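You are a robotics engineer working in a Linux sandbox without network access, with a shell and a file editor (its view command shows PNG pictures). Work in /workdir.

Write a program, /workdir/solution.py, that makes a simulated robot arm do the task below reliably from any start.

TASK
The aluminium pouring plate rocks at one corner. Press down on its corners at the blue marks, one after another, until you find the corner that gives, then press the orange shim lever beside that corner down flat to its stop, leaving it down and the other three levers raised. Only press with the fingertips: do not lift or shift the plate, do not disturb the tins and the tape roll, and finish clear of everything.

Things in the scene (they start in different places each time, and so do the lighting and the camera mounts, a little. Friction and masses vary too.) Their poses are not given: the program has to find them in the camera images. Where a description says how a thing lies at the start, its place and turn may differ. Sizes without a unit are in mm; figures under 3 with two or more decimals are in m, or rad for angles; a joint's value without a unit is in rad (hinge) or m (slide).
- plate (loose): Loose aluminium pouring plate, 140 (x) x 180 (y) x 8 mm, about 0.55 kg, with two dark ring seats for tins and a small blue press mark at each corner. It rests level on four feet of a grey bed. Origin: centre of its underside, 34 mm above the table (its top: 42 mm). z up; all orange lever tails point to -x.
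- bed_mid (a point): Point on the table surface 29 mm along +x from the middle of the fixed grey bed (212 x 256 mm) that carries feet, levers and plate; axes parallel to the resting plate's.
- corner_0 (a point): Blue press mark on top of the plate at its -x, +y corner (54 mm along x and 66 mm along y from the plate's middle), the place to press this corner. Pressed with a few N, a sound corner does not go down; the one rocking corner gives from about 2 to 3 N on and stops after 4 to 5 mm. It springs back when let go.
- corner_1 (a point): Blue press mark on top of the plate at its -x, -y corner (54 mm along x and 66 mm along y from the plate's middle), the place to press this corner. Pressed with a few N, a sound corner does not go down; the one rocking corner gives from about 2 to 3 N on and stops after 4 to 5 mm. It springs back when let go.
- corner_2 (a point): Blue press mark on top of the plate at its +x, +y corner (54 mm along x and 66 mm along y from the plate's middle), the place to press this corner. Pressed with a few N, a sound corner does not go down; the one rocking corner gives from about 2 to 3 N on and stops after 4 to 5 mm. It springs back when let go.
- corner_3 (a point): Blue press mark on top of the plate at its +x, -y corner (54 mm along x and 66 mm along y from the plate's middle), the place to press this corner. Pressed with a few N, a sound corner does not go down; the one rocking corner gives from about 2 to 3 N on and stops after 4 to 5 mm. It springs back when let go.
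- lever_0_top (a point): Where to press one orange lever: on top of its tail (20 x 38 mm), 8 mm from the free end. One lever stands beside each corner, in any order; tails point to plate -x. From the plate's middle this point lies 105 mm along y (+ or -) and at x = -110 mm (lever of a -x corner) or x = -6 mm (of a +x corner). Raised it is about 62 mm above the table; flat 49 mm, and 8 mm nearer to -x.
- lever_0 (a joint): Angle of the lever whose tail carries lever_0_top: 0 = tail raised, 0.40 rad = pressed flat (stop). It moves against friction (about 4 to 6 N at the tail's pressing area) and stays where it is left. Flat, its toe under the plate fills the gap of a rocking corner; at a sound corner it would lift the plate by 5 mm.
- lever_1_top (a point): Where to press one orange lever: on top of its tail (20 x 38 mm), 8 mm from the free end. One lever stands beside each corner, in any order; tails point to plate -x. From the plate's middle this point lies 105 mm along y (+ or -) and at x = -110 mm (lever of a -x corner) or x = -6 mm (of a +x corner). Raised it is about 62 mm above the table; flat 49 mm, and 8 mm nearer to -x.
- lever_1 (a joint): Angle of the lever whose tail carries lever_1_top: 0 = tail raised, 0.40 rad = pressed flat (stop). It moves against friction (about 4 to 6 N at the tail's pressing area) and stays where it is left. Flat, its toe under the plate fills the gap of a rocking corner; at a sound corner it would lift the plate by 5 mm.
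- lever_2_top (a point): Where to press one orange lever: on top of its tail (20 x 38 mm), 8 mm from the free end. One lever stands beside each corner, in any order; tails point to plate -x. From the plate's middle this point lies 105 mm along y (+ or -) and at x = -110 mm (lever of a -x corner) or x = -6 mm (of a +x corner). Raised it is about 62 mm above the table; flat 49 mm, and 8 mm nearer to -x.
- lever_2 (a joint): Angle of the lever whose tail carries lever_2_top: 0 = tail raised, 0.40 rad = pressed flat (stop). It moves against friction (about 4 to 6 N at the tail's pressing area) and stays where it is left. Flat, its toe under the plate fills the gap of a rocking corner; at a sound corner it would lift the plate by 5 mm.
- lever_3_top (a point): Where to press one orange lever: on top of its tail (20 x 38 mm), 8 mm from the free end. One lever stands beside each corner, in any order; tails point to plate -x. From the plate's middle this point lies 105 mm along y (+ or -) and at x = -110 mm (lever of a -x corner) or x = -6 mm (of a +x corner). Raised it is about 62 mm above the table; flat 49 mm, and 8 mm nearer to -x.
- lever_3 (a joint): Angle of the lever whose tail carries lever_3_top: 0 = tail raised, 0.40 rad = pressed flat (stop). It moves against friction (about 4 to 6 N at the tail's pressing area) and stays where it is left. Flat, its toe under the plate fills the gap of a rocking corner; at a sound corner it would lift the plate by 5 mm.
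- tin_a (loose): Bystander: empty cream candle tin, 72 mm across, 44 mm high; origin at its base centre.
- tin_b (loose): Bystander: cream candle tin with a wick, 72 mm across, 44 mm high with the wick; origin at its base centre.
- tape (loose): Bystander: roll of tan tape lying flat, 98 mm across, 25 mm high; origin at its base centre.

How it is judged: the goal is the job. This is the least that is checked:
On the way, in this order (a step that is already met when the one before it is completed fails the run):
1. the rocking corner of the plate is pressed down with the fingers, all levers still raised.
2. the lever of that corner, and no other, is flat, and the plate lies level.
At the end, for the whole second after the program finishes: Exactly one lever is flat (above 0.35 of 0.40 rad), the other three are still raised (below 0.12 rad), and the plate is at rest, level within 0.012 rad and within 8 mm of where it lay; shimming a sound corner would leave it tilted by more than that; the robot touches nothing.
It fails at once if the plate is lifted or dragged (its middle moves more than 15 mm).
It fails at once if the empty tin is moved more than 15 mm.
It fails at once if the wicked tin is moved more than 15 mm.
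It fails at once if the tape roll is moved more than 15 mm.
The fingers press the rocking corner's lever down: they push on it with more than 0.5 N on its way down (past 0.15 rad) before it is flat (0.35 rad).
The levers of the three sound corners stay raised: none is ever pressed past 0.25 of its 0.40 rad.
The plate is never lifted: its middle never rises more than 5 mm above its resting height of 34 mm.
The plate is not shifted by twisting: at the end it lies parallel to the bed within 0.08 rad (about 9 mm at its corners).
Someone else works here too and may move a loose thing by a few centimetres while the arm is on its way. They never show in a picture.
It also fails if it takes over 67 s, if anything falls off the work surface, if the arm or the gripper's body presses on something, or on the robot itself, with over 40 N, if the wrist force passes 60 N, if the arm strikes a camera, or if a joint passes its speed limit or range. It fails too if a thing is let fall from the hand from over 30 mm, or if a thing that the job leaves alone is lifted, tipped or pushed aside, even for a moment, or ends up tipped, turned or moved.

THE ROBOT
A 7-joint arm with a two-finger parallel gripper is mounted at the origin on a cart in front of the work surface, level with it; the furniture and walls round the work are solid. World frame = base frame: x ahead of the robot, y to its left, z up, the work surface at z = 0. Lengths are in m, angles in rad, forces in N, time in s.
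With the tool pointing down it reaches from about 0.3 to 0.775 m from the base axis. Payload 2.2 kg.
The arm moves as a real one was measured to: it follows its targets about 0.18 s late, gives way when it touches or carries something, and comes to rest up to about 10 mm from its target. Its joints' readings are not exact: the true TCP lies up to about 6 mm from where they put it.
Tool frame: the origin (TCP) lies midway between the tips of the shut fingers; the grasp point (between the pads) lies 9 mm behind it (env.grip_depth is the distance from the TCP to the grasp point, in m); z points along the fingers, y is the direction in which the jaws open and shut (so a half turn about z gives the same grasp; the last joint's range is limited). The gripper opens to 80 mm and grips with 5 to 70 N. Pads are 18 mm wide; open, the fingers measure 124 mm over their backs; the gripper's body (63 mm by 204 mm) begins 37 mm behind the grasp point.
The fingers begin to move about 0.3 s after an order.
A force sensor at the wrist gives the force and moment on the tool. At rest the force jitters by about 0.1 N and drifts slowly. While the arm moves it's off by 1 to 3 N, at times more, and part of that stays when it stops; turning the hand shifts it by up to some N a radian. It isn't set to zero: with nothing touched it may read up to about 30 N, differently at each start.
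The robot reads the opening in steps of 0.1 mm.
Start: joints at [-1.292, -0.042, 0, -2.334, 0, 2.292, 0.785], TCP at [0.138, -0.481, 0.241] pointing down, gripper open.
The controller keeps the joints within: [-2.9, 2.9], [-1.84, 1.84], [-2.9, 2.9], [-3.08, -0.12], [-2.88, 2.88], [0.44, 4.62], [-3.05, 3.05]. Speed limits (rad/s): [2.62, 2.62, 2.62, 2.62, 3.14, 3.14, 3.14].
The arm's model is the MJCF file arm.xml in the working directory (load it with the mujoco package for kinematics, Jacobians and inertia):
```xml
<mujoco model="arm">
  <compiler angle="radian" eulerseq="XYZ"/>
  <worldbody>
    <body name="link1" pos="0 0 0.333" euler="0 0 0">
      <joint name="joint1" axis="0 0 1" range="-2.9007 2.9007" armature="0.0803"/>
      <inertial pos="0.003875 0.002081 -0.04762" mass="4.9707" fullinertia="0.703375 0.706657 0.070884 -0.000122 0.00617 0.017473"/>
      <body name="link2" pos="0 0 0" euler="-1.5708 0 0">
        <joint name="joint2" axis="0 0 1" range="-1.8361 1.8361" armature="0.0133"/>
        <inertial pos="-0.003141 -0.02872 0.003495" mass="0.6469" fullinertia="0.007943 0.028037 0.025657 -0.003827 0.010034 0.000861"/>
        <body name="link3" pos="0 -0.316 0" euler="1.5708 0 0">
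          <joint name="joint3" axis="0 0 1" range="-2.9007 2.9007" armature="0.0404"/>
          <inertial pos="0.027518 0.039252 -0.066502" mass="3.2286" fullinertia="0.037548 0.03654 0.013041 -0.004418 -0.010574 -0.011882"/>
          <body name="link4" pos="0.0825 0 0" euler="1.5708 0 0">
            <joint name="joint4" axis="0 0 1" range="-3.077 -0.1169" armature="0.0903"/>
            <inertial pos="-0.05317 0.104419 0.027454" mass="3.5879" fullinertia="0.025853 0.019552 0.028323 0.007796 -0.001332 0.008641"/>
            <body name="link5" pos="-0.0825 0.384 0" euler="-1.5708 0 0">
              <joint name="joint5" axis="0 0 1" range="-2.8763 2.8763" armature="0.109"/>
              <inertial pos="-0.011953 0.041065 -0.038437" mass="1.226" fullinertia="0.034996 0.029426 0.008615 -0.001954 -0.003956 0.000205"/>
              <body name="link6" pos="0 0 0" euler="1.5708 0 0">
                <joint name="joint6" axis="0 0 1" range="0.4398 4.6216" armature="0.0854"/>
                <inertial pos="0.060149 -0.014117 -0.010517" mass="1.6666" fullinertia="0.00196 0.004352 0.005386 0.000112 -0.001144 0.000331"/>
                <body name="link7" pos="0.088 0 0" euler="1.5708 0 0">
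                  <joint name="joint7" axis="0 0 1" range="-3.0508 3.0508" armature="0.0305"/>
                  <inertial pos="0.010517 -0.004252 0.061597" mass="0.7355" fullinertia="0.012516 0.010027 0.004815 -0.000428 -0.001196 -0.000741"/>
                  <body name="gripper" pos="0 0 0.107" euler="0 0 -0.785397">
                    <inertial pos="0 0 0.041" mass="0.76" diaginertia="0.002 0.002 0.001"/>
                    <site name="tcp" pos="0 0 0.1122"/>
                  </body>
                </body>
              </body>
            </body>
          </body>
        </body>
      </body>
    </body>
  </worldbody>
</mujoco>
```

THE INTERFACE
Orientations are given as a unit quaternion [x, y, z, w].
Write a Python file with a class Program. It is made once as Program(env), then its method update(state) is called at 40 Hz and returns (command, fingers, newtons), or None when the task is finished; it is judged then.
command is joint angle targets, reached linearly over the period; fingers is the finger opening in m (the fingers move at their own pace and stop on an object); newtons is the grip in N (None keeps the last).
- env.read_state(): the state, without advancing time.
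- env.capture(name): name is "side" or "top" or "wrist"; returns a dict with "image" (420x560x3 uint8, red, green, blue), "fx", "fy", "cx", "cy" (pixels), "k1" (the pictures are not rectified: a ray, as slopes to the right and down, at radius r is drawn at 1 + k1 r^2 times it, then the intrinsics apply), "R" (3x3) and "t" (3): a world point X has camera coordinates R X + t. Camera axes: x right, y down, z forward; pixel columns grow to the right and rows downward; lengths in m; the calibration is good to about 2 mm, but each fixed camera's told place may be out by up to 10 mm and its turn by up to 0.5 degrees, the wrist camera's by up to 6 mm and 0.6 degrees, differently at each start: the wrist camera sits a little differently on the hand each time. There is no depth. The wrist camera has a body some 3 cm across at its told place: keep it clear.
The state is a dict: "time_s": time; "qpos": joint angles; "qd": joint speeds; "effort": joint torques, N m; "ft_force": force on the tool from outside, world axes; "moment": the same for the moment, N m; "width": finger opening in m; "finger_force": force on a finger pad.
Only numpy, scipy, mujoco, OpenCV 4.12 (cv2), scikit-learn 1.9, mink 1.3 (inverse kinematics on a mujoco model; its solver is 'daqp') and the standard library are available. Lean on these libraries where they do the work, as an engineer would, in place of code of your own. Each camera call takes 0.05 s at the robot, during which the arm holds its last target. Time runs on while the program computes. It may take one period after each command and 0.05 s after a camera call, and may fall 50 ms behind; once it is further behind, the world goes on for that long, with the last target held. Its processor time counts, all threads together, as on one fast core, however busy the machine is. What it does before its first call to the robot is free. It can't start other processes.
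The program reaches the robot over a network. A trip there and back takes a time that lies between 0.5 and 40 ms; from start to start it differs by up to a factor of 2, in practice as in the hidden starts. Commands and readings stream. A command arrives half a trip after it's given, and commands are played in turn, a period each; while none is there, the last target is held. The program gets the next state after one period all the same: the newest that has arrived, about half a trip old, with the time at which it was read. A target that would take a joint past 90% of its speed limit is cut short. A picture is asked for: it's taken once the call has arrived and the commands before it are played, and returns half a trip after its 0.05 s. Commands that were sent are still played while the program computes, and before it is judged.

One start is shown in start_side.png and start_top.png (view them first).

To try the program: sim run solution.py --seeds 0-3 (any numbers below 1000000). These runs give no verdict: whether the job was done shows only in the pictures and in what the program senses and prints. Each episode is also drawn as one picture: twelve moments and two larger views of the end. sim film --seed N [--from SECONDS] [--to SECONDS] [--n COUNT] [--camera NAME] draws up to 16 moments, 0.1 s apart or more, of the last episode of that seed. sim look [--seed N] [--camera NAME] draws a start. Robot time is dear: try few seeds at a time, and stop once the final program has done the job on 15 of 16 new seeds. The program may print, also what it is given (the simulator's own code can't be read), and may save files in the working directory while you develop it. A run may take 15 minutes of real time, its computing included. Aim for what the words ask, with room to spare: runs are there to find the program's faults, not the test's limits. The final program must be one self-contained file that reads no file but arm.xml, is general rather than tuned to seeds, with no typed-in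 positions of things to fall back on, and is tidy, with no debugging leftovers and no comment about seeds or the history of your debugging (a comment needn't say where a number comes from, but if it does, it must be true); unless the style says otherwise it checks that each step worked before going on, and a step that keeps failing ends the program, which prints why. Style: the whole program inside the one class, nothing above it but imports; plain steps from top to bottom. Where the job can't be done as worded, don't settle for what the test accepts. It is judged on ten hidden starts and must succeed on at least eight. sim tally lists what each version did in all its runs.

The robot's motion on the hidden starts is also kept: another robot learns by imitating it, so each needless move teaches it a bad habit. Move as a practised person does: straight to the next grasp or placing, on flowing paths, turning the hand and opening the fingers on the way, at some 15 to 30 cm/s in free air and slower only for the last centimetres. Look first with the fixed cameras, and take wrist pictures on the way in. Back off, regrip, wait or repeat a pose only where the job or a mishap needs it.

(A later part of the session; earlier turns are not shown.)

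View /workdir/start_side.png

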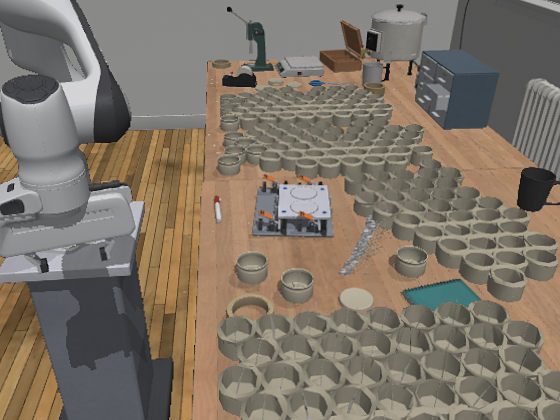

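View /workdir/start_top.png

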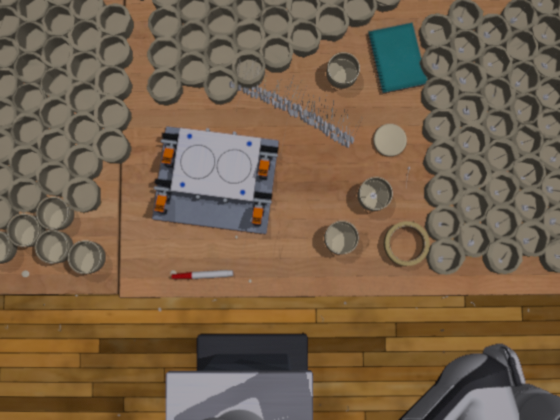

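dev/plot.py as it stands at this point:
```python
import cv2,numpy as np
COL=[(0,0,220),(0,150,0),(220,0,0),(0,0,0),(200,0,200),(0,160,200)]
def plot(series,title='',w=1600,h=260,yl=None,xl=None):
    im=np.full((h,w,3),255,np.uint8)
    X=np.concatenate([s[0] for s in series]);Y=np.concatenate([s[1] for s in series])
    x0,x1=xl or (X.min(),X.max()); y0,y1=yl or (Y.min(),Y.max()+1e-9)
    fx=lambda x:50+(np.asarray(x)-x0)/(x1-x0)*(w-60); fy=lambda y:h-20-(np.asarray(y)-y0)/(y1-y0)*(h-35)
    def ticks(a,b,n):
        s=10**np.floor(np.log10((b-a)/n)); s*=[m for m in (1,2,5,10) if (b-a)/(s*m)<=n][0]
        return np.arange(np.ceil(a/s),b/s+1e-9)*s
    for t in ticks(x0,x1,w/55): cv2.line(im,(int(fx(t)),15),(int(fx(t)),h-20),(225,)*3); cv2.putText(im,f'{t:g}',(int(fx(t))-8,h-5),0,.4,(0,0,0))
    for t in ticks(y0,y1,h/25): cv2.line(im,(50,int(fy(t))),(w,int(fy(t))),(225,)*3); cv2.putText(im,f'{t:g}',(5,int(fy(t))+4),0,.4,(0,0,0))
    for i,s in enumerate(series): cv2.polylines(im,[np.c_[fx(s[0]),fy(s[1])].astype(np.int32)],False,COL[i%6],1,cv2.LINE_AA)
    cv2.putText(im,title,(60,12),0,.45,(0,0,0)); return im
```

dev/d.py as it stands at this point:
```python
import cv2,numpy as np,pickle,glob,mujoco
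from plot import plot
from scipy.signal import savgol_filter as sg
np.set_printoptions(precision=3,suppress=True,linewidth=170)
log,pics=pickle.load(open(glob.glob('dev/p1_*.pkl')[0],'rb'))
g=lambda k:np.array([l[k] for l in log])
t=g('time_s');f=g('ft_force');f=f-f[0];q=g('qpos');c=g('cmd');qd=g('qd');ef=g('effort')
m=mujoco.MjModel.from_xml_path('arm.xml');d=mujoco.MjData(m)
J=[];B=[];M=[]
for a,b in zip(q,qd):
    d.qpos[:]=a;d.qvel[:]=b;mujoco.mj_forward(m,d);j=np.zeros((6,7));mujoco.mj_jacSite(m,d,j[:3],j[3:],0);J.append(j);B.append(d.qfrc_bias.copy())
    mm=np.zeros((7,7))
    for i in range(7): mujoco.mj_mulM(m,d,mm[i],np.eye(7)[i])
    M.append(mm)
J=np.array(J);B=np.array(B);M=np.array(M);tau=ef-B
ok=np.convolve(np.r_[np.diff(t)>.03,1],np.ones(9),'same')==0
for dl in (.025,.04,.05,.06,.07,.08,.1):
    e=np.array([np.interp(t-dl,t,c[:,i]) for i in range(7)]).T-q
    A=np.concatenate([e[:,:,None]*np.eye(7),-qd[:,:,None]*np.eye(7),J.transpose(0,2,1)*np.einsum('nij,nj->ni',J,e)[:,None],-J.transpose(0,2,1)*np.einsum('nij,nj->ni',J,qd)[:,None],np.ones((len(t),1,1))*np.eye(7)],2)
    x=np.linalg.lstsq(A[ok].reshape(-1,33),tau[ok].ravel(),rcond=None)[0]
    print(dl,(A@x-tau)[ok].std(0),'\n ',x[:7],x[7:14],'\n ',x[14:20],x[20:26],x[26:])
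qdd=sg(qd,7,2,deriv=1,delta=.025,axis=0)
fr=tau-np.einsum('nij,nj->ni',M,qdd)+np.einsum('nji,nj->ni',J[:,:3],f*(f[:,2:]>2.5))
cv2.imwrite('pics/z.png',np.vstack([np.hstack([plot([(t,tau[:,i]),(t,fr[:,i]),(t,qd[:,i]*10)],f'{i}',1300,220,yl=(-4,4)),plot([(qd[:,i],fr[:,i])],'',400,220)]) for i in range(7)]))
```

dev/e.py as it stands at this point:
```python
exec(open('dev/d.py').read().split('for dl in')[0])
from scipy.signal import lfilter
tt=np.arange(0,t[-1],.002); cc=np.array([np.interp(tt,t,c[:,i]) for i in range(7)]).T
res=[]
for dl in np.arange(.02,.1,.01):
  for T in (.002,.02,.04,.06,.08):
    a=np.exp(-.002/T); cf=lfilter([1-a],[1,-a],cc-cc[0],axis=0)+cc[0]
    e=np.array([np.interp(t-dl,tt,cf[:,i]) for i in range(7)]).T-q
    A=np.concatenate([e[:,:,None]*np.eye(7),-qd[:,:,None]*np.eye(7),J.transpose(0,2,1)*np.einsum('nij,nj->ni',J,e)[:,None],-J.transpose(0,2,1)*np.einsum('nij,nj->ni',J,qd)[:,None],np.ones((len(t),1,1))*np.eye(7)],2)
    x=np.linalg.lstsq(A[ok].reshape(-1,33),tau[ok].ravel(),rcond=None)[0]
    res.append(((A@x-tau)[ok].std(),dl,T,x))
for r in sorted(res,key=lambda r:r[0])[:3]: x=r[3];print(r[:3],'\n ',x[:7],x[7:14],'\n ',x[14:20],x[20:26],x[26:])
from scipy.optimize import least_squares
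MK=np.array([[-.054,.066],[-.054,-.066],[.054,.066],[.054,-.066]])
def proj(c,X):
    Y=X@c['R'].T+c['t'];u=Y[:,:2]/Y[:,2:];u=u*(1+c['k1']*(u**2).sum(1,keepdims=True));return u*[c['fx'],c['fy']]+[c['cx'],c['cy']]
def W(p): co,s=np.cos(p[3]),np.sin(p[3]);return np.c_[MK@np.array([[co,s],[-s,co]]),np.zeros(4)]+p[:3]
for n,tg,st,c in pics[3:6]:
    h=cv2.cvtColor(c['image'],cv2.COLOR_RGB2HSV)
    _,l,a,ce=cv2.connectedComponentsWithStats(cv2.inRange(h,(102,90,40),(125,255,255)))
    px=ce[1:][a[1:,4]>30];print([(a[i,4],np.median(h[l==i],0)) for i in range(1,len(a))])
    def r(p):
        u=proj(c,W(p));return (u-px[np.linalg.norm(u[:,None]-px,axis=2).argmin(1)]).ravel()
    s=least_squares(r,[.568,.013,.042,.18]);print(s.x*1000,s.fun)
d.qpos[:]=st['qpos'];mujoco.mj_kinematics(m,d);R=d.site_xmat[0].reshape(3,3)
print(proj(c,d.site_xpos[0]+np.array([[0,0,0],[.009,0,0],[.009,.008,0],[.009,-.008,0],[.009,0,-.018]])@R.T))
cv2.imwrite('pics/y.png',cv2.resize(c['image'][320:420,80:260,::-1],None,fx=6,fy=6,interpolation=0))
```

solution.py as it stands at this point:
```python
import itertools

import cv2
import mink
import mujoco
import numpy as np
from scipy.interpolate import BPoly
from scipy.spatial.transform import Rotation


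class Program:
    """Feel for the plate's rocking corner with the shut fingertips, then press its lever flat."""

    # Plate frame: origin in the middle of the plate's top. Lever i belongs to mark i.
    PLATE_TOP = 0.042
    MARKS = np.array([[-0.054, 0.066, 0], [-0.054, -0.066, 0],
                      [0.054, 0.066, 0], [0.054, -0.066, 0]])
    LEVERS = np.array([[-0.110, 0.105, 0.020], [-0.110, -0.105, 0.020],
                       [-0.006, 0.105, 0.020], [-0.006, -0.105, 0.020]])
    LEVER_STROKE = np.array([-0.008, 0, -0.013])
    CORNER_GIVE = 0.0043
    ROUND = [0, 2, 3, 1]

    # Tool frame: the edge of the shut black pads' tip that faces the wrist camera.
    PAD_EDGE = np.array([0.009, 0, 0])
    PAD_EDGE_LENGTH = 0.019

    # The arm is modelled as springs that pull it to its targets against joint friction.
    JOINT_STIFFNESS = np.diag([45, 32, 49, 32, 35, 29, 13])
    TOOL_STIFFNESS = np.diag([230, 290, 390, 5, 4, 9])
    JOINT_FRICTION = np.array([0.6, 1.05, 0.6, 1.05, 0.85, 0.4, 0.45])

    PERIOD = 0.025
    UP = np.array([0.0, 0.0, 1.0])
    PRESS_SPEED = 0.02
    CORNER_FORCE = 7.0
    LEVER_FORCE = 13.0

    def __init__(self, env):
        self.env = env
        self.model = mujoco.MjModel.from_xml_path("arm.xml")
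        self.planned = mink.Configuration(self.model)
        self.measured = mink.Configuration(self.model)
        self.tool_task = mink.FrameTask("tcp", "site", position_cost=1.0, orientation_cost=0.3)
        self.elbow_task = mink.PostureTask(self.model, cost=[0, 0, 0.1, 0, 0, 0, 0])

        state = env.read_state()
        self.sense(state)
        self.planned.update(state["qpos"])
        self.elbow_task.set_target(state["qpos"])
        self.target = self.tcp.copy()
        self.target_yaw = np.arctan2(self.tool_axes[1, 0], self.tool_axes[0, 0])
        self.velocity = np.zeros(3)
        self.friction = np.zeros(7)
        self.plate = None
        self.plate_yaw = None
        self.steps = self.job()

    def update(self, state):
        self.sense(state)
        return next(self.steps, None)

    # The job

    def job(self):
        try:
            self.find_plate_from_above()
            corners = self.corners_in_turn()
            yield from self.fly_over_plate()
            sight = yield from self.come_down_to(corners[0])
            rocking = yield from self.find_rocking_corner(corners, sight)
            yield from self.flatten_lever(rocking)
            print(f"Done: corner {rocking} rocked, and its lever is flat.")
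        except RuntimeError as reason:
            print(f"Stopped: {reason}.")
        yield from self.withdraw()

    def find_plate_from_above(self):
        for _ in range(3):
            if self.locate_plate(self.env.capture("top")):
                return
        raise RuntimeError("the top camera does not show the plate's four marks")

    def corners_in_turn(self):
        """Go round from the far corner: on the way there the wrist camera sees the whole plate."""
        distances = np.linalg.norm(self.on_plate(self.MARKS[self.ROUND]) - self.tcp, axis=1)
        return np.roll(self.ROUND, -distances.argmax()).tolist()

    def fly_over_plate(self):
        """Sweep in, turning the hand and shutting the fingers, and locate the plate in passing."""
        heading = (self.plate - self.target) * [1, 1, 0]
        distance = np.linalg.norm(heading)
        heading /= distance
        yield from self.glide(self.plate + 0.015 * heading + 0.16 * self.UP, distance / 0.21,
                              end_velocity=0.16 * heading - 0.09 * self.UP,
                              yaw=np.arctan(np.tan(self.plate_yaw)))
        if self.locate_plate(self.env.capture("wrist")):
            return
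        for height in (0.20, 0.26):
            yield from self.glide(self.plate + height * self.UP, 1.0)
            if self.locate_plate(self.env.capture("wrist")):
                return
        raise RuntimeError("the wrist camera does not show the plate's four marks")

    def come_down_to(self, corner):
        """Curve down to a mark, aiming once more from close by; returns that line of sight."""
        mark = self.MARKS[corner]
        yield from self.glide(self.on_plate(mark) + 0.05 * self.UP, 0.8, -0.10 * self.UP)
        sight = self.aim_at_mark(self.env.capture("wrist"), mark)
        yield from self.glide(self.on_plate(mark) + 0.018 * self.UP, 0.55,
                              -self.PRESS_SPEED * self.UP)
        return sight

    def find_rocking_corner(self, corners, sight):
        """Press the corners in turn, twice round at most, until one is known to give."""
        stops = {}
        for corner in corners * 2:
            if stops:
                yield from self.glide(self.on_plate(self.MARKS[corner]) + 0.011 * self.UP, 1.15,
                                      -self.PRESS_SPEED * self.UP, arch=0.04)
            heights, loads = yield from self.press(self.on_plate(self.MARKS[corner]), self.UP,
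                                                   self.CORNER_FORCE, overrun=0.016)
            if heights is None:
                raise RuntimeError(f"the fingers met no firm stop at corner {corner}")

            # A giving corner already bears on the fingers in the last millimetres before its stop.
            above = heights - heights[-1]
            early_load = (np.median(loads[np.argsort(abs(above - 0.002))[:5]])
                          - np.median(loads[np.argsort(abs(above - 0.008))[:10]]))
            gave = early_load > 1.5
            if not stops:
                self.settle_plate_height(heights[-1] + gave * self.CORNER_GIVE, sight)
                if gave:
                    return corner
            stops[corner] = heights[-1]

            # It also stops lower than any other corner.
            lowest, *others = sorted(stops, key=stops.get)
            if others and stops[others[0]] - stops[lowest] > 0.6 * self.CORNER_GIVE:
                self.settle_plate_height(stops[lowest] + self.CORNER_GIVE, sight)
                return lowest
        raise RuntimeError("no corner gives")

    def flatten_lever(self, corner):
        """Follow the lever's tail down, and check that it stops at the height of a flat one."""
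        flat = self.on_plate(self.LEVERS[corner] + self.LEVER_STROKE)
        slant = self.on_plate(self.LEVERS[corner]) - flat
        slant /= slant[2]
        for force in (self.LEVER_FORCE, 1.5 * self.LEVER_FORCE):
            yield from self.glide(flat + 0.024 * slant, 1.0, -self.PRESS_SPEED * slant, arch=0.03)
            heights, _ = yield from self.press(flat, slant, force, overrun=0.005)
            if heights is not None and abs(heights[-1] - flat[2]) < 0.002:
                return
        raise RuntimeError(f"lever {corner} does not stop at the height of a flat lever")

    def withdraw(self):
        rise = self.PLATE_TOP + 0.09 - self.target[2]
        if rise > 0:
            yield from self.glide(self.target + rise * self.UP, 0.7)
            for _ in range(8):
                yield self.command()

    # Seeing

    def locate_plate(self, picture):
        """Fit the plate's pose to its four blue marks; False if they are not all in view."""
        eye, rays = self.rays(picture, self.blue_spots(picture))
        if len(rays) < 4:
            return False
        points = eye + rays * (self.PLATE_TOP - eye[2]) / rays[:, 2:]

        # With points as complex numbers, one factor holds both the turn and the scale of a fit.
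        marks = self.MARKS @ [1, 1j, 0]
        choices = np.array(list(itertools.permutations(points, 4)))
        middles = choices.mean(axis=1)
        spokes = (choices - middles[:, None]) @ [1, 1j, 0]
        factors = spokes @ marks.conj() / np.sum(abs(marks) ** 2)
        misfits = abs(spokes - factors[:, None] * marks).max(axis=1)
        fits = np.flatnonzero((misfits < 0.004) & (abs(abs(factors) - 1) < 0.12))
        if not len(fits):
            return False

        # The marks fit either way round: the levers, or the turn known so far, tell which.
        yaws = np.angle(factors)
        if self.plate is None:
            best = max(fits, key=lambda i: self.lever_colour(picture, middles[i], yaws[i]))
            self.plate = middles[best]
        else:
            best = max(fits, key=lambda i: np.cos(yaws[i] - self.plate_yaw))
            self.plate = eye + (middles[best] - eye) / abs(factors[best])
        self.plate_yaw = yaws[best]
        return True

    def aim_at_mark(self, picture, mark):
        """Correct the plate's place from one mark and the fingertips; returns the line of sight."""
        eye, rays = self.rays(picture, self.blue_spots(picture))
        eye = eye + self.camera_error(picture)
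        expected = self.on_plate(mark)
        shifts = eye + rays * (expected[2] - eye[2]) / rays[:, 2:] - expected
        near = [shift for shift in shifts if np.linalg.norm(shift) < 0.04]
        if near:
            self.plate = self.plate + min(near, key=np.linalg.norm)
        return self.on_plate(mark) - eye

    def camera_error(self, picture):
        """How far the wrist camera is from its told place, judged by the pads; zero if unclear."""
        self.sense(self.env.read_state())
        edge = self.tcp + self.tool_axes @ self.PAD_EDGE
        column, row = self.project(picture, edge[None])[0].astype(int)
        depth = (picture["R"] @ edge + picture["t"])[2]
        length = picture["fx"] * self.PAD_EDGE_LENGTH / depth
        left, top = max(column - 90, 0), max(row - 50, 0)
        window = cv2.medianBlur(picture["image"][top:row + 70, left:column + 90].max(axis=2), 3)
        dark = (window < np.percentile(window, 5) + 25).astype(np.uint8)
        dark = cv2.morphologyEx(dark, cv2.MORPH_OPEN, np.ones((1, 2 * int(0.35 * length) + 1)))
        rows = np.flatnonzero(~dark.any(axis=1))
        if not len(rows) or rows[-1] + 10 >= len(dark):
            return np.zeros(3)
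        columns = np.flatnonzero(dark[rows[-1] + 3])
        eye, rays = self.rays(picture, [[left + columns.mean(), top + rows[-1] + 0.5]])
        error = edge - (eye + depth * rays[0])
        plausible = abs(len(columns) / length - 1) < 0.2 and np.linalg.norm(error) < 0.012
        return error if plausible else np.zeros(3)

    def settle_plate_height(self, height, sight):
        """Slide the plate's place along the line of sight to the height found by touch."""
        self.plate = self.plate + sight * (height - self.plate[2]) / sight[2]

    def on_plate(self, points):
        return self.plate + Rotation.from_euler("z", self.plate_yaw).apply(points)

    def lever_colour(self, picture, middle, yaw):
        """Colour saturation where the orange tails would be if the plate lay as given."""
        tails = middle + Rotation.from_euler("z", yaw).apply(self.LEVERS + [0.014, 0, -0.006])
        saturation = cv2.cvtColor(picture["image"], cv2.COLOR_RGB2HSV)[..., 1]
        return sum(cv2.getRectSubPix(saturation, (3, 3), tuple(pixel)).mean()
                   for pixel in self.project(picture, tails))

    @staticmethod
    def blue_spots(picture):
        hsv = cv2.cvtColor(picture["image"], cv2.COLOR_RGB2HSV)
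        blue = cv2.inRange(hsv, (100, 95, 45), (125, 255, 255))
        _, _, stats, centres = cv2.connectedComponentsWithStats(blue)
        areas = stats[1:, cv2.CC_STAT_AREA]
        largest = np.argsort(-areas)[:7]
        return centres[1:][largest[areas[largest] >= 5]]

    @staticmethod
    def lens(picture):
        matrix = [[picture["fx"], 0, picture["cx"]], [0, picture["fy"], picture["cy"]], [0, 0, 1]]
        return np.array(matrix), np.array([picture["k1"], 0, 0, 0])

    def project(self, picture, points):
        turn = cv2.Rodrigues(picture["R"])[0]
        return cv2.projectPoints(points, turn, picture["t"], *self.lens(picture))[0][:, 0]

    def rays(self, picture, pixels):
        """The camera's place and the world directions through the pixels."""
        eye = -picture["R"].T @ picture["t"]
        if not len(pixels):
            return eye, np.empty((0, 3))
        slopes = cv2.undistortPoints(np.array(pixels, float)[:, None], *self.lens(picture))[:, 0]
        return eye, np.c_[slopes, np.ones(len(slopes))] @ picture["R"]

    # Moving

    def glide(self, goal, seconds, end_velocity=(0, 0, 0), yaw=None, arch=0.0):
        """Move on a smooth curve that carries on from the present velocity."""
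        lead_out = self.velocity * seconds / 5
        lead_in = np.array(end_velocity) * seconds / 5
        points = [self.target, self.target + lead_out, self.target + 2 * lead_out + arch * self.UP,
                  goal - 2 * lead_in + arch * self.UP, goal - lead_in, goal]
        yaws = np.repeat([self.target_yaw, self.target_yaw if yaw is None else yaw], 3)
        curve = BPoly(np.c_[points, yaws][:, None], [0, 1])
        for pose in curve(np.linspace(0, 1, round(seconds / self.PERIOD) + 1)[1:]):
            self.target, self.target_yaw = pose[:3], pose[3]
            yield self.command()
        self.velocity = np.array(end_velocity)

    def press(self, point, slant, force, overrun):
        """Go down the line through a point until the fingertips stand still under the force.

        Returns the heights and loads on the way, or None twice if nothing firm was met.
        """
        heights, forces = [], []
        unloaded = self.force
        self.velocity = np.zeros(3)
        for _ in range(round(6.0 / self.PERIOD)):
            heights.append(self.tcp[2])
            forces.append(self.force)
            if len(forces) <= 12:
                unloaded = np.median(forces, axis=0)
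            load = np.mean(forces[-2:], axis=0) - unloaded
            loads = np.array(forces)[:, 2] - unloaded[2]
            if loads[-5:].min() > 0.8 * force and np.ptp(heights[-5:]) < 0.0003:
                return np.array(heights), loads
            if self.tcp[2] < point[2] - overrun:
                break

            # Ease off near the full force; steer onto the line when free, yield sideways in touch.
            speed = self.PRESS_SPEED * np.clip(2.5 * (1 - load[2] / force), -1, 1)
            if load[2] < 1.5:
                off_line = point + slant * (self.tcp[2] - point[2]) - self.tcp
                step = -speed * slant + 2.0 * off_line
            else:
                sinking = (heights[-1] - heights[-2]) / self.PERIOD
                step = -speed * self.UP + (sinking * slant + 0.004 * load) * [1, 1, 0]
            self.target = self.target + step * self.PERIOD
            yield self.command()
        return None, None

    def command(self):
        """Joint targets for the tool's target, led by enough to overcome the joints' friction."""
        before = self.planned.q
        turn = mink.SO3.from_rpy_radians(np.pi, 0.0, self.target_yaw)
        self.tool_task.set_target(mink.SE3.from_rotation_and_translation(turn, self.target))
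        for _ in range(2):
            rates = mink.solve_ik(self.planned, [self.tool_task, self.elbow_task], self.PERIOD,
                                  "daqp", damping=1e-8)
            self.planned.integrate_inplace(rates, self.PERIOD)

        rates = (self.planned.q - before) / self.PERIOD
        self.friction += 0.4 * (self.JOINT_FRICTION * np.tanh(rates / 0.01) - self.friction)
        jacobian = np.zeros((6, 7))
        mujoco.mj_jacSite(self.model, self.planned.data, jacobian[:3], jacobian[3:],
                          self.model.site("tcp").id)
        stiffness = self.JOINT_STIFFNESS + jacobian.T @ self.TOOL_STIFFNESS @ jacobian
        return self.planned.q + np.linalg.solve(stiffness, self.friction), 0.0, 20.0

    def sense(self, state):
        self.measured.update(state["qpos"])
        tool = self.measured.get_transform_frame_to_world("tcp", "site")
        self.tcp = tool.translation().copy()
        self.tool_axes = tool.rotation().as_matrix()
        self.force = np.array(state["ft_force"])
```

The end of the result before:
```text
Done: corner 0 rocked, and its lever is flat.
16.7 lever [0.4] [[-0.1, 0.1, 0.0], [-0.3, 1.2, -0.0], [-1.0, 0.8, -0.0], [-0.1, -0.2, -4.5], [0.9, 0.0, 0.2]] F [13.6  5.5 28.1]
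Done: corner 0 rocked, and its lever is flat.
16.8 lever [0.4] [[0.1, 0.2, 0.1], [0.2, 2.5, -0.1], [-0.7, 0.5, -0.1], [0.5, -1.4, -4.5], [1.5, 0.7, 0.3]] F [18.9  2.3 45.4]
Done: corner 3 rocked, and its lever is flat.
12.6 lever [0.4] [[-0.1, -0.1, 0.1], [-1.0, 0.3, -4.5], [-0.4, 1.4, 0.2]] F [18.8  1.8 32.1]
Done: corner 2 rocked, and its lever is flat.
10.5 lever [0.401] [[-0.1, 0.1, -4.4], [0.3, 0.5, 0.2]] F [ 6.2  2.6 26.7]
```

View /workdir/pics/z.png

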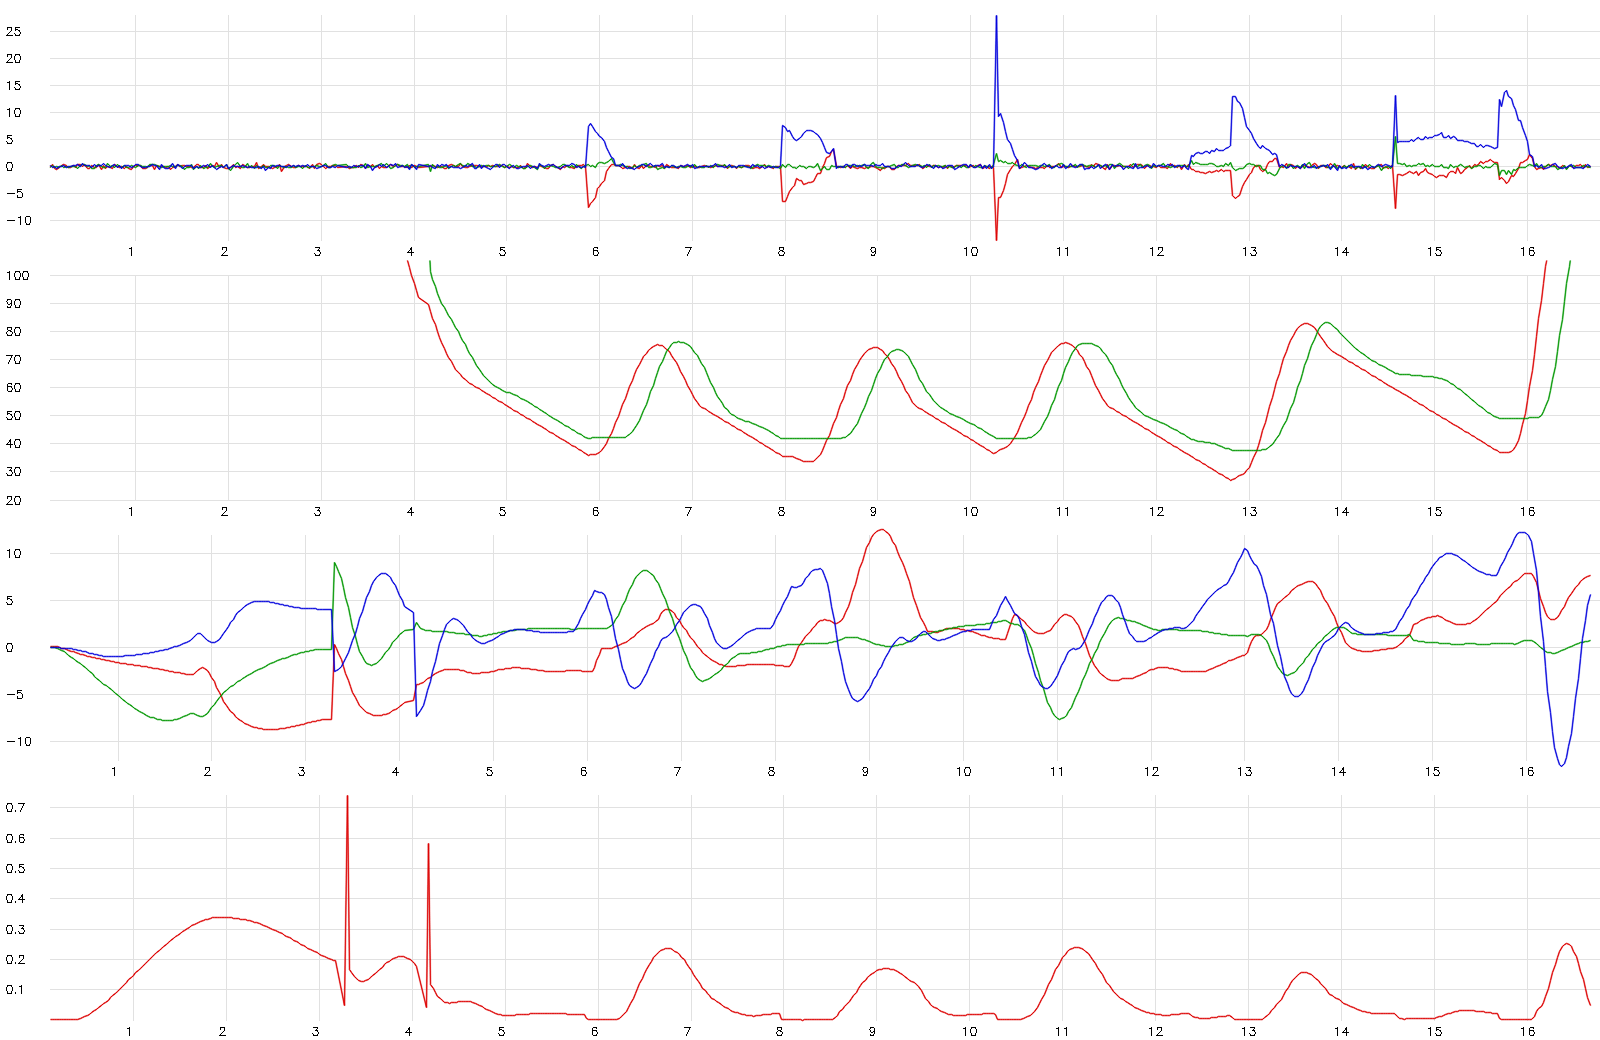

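```bash
cd /workdir; python - <<'E'
s=open('solution.py').read()
def rep(a,b):
    global s
    assert s.count(a)==1,a
    s=s.replace(a,b)
rep('''        self.sense(self.env.read_state())
        edge = self.tcp + self.tool_axes @ self.PAD_EDGE
''','''        edge = picture["R"].T @ (self.pad_edge_in_camera - picture["t"])
''')
rep('''(picture["R"] @ edge + picture["t"])[2]''','self.pad_edge_in_camera[2]')
rep('''        self.plate_yaw = None
''','''        self.plate_yaw = None

        wrist = env.capture("wrist")
        pad_edge = self.tcp + self.tool_axes @ self.PAD_EDGE
        self.pad_edge_in_camera = wrist["R"] @ pad_edge + wrist["t"]
''')
rep('''        unloaded = self.force
        self.velocity = np.zeros(3)
''','''        record = None, None
''')
rep('''                return np.array(heights), loads
''','''                record = np.array(heights), loads
                break
''')
rep('''        return None, None
''','''
        # Let go straight upwards, so that the next move drags nothing along.
        yield from self.glide(self.tcp + 0.003 * self.UP, 0.25, 0.05 * self.UP)
        return record
''')
rep('''0.011 * self.UP, 1.15,
                                      -self.PRESS_SPEED * self.UP, arch=0.04)''','''0.010 * self.UP, 1.05,
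                                      -self.PRESS_SPEED * self.UP, arch=0.022)''')
rep('arch=0.03)','arch=0.02)')
rep('loads[-5:].min() > 0.8 * force and np.ptp(heights[-5:])','loads[-6:].min() > 0.8 * force and np.ptp(heights[-6:])')
open('solution.py','w').write(s)
E
cat > dev/mk.sh <<'E'
sed 's/^class Program:/class Base:/' solution.py > dev/logged.py
cat >> dev/logged.py <<'F'

import pickle,time
class Program(Base):
    def __init__(s,env):
        s.log=[];s.pics=[];s.pr=[]
        np.set_printoptions(precision=1,suppress=True)
        class E:
            read_state=staticmethod(env.read_state)
            def capture(_,n):
                c=env.capture(n);s.pics.append((n,c));return c
        super().__init__(E())
    def update(s,st):
        r=super().update(st)
        if r is None: pickle.dump((s.log,s.pics,s.pr,s.pad_edge_in_camera),open(f'/workdir/dev/L_{time.time():.2f}.pkl','wb'))
        else: s.log.append(dict(st,p=s.target.copy(),tcp=s.tcp,cmd=r[0]))
        return r
    def locate_plate(s,p):
        r=super().locate_plate(p);print('loc',r,s.plate*1e3,round(s.plate_yaw,4));return r
    def camera_error(s,p):
        r=super().camera_error(p);print('camerr',r*1e3,s.pad_edge_in_camera*1e3);return r
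    def aim_at_mark(s,*a):
        r=super().aim_at_mark(*a);print('aim',s.plate*1e3);return r
    def press(s,pt,*a,**k):
        g=super().press(pt,*a,**k)
        h,l=yield from g
        if h is not None:
            ab=h-h[-1];s.pr.append((h,l))
            print('press',(s.end-pt)*1e3,'early %.2f max %.1f start %.1f'%(np.median(l[np.argsort(abs(ab-.002))[:5]])-np.median(l[np.argsort(abs(ab-.008))[:10]]),l.max(),ab[0]*1e3))
        return h,l
    def glide(s,goal,T,*a,**k):
        if T==.25: s.end=s.tcp; s.env.capture('wrist')
        yield from super().glide(goal,T,*a,**k)
F
E
cat > dev/v.py <<'E'
import cv2,numpy as np,pickle,glob,sys
from plot import plot
A=[];B=[]
for fn in sorted(glob.glob('dev/L_*.pkl'))[-int(sys.argv[1]):]:
    log,pics,pr,_=pickle.load(open(fn,'rb'));g=lambda k:np.array([l[k] for l in log])
    t=g('time_s');f=g('ft_force');f=f-f[0];x=g('tcp');p=g('p')
    A+=[plot([(t,f[:,i]) for i in range(3)]+[(t,(x[:,2]-.042)*250)],fn,h=240,yl=(-8,16)),plot([(t[1:],np.linalg.norm(np.diff(x,axis=0),axis=1)/np.maximum(np.diff(t),.01))],h=120)]
    W=[cv2.resize(c['image'][...,::-1],(280,210),interpolation=cv2.INTER_AREA) for n,c in pics[2:9]];B.append(np.hstack(W+[W[0]*0]*(7-len(W))))
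cv2.imwrite('pics/z.png',np.vstack(A));cv2.imwrite('pics/y.png',np.vstack(B))
E
sh dev/mk.sh; time sim run dev/logged.py --seeds 1-3; python dev/v.py 3
```

View /workdir/pics/z.png

View /workdir/pics/y.png

```text
seed 1: ran (17.77 s)
  peaks (forces smoothed over 0.04 s; joint_speed as a share of its limit): {'wrist_N': 13.5, 'joint_speed': 0.31}
  printed:
    loc True [560.8  28.2  42. ] 0.1615
    loc True [567.1  15.4  44.3] 0.1911
    camerr [ 5.8 -3.8 -1.9] [-23.2  28.3 107.3]
    aim [576.1  10.4  44.3]
    press [ 0.   0.3 -0.8] early 0.05 max 9.8 start 25.2
    press [0.2 1.2 0.1] early 0.19 max 8.7 start 21.8
    press [-1.4  0.3 -4.3] early 3.22 max 10.2 start 20.1
    press [-0.8  0.8 -0.9] early -1.15 max 18.2 start 31.7
    Done: corner 1 rocked, and its lever is flat.
seed 2: ran (14.94 s)
  peaks (forces smoothed over 0.04 s; joint_speed as a share of its limit): {'wrist_N': 12.51, 'joint_speed': 0.3}
  printed:
    loc True [596.1  23.6  42. ] -0.1479
    loc True [585.1  14.9  42.1] -0.1248
    camerr [ 6.  -0.3 -2.1] [-23.2  28.3 107.3]
    aim [592.9  13.9  42.1]
    press [0.  0.3 1.7] early 0.07 max 7.8 start 22.8
    press [ 0.4  1.3 -4.6] early 2.51 max 7.9 start 24.8
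    press [-1.8  0.5 -0.6] early -0.83 max 12.9 start 32.0
    Done: corner 3 rocked, and its lever is flat.
seed 3: ran (15.62 s)
  peaks (forces smoothed over 0.04 s; joint_speed as a share of its limit): {'wrist_N': 12.33, 'joint_speed': 0.3}
  printed:
    loc True [608.6  66.6  42. ] 0.0337
    loc True [611.   69.6  45.6] 0.057
    camerr [ 3.6 -0.6 -1.3] [-23.2  28.3 107.3]
    aim [617.6  67.6  45.6]
    press [-0.   0.2 -1.9] early -0.05 max 7.1 start 26.1
    press [-0.5  1.6 -4.3] early 3.02 max 7.1 start 25.1
    press [-1.9  0.4 -0.6] early -1.38 max 14.3 start 32.5
    Done: corner 3 rocked, and its lever is flat.
seed 1 drawn, picture: /workdir/pics/film_5_1.png
seed 2 drawn, picture: /workdir/pics/film_5_2.png
seed 3 drawn, picture: /workdir/pics/film_5_3.png
3 run

real	2m1.983s
user	0m0.075s
sys	0m0.039s
```

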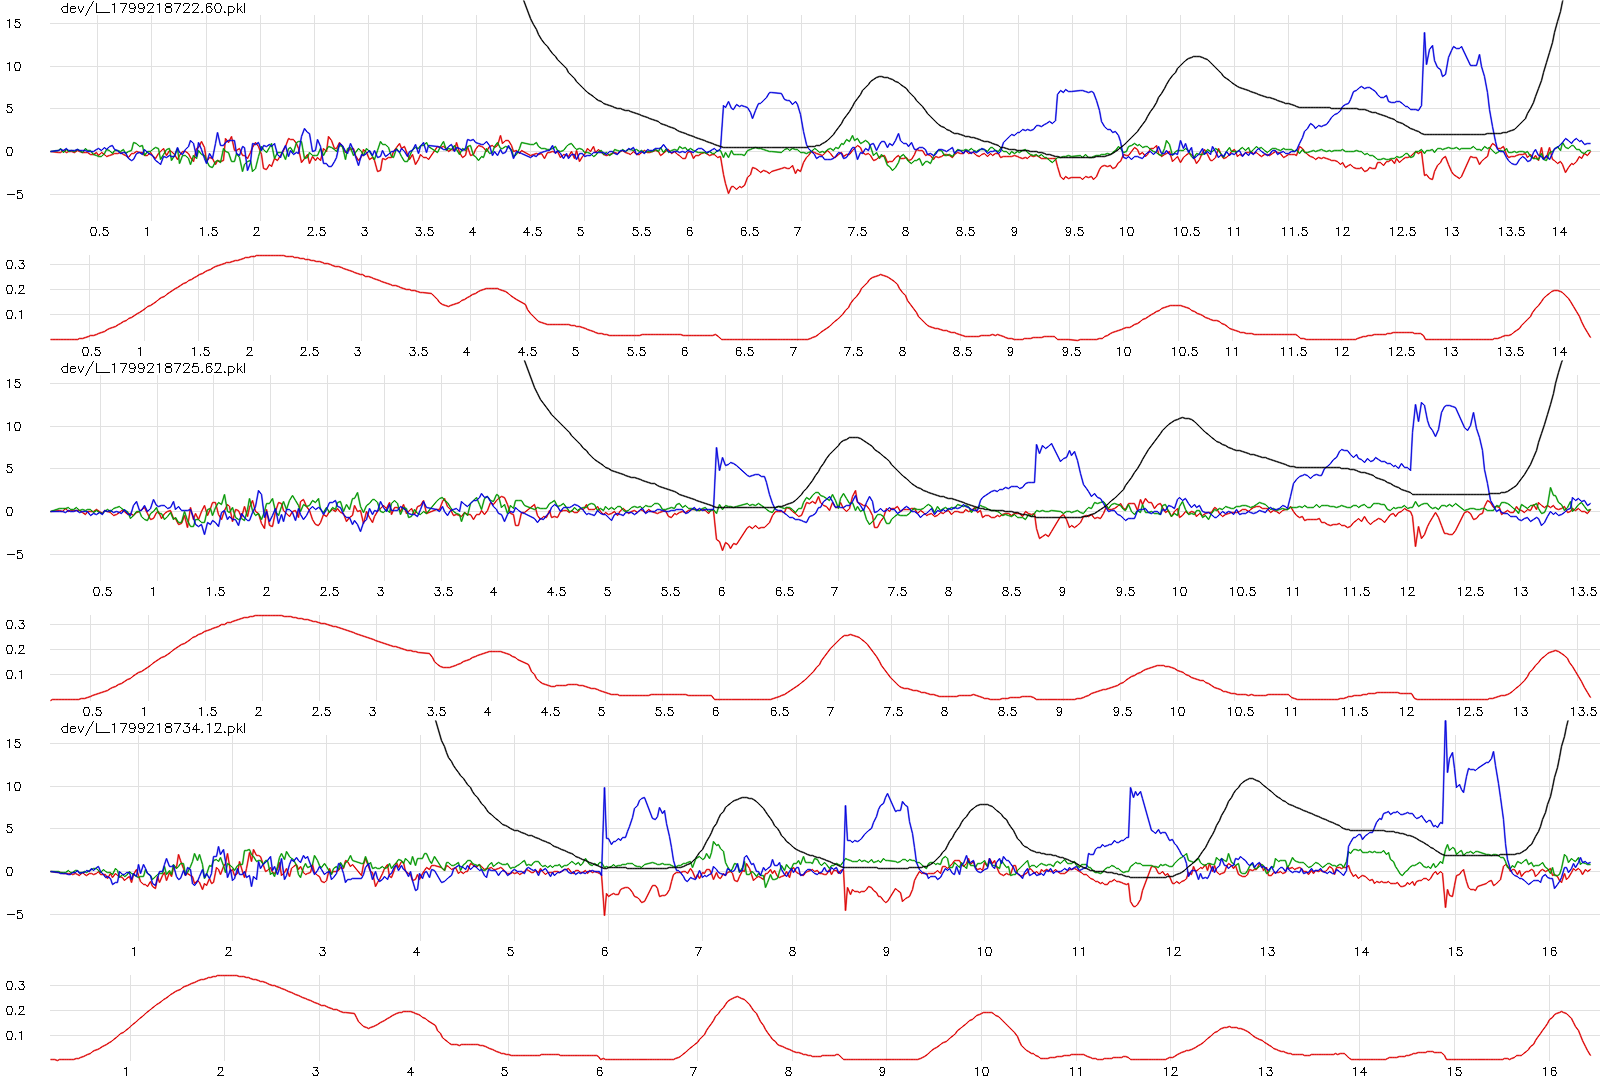

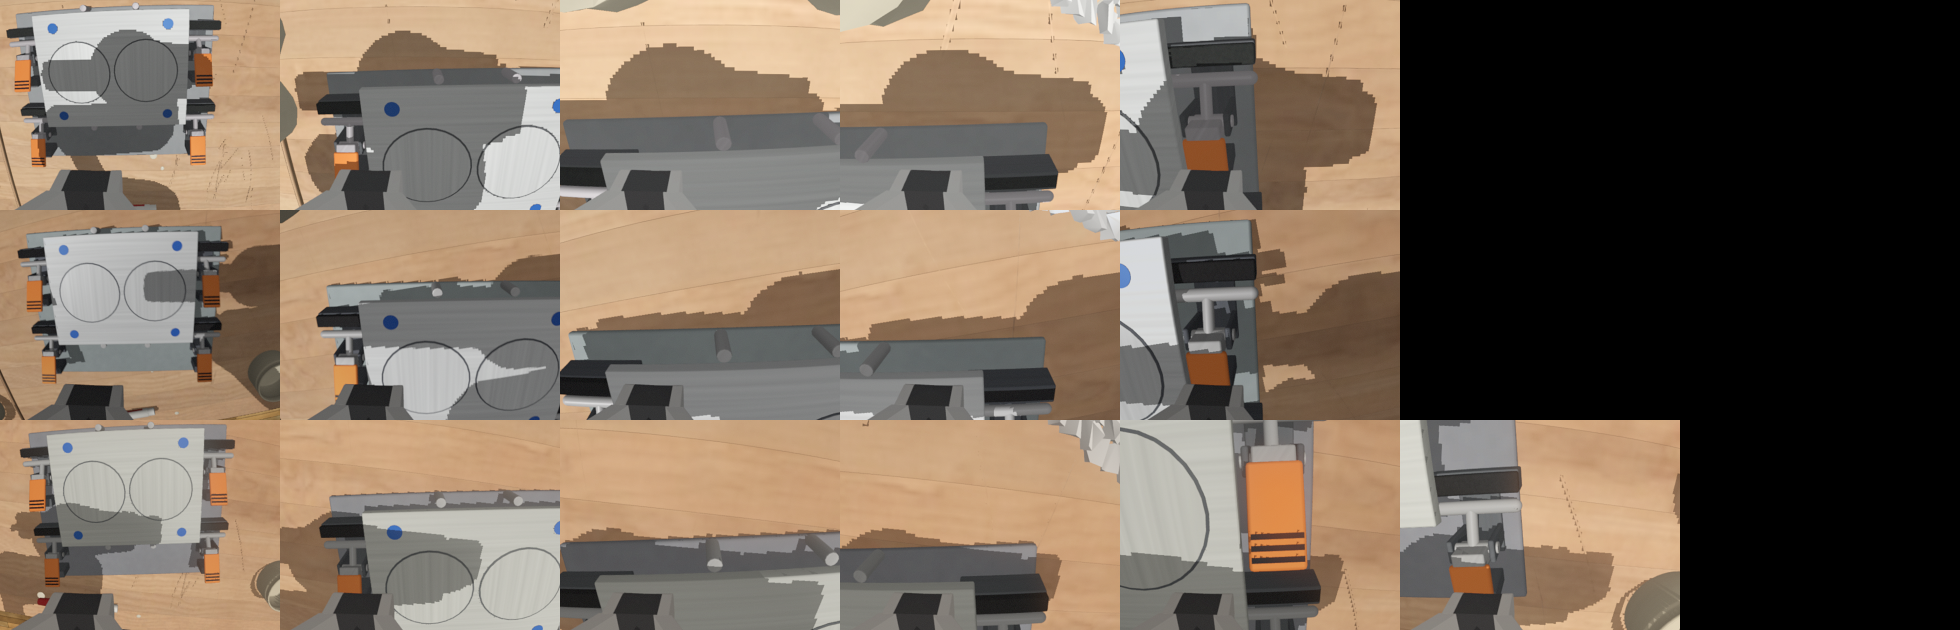

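```bash
cd /workdir; cat > dev/f.py <<'E'
import cv2,numpy as np,pickle,glob,sys
sys.path.insert(0,'.');from solution import Program
import mujoco
np.set_printoptions(precision=1,suppress=True,linewidth=170)
P=Program.__new__(Program)
m=mujoco.MjModel.from_xml_path('arm.xml');d=mujoco.MjData(m)
rows=[]
for fn in sorted(glob.glob('dev/L_*.pkl'))[-int(sys.argv[1]):]:
    log,pics,pr,pe=pickle.load(open(fn,'rb'))
    d.qpos[:]=log[0]['qpos'];mujoco.mj_kinematics(m,d);R=d.site_xmat[0].reshape(3,3)
    c=dict(pics[0][1]);c['t']=c['R']@d.site_xpos[0]+c['t'];c['R']=c['R']@R
    print([round(c[k],3) for k in('fx','cx','cy','k1')],-c['R'].T@c['t']*1e3)
    X,Y=np.meshgrid(np.arange(.045,-.015,-.0002),np.arange(-.035,.035,.0002),indexing='ij')
    uv=P.project(c,np.c_[X.ravel(),Y.ravel(),0*X.ravel()]).reshape(*X.shape,2).astype(np.float32)
    r=[]
    for n,p in [pics[4],pics[5],pics[-2],pics[-1]]:
        im=cv2.remap(p['image'][...,::-1].copy(),uv,None,1);im=cv2.convertScaleAbs(im,alpha=1.5)
        for x in range(25,300,50):
            for y in range(25,350,50): cv2.circle(im,(y,x),2,(0,0,255) if (x,y)==(225,175) else (0,255,0),-1)
        r.append(im)
    rows.append(np.hstack(r))
cv2.imwrite('pics/z.png',np.vstack(rows))
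E
python dev/f.py 3
```

View /workdir/pics/z.png

View /workdir/pics/film_5_2.png

```text
[453.389, 278.382, 208.222, -0.135] [ 71.6  23.  -91.7]
[453.389, 278.382, 208.222, -0.135] [ 71.6  23.  -91.7]
[453.389, 278.382, 208.222, -0.135] [ 71.6  23.  -91.7]
```

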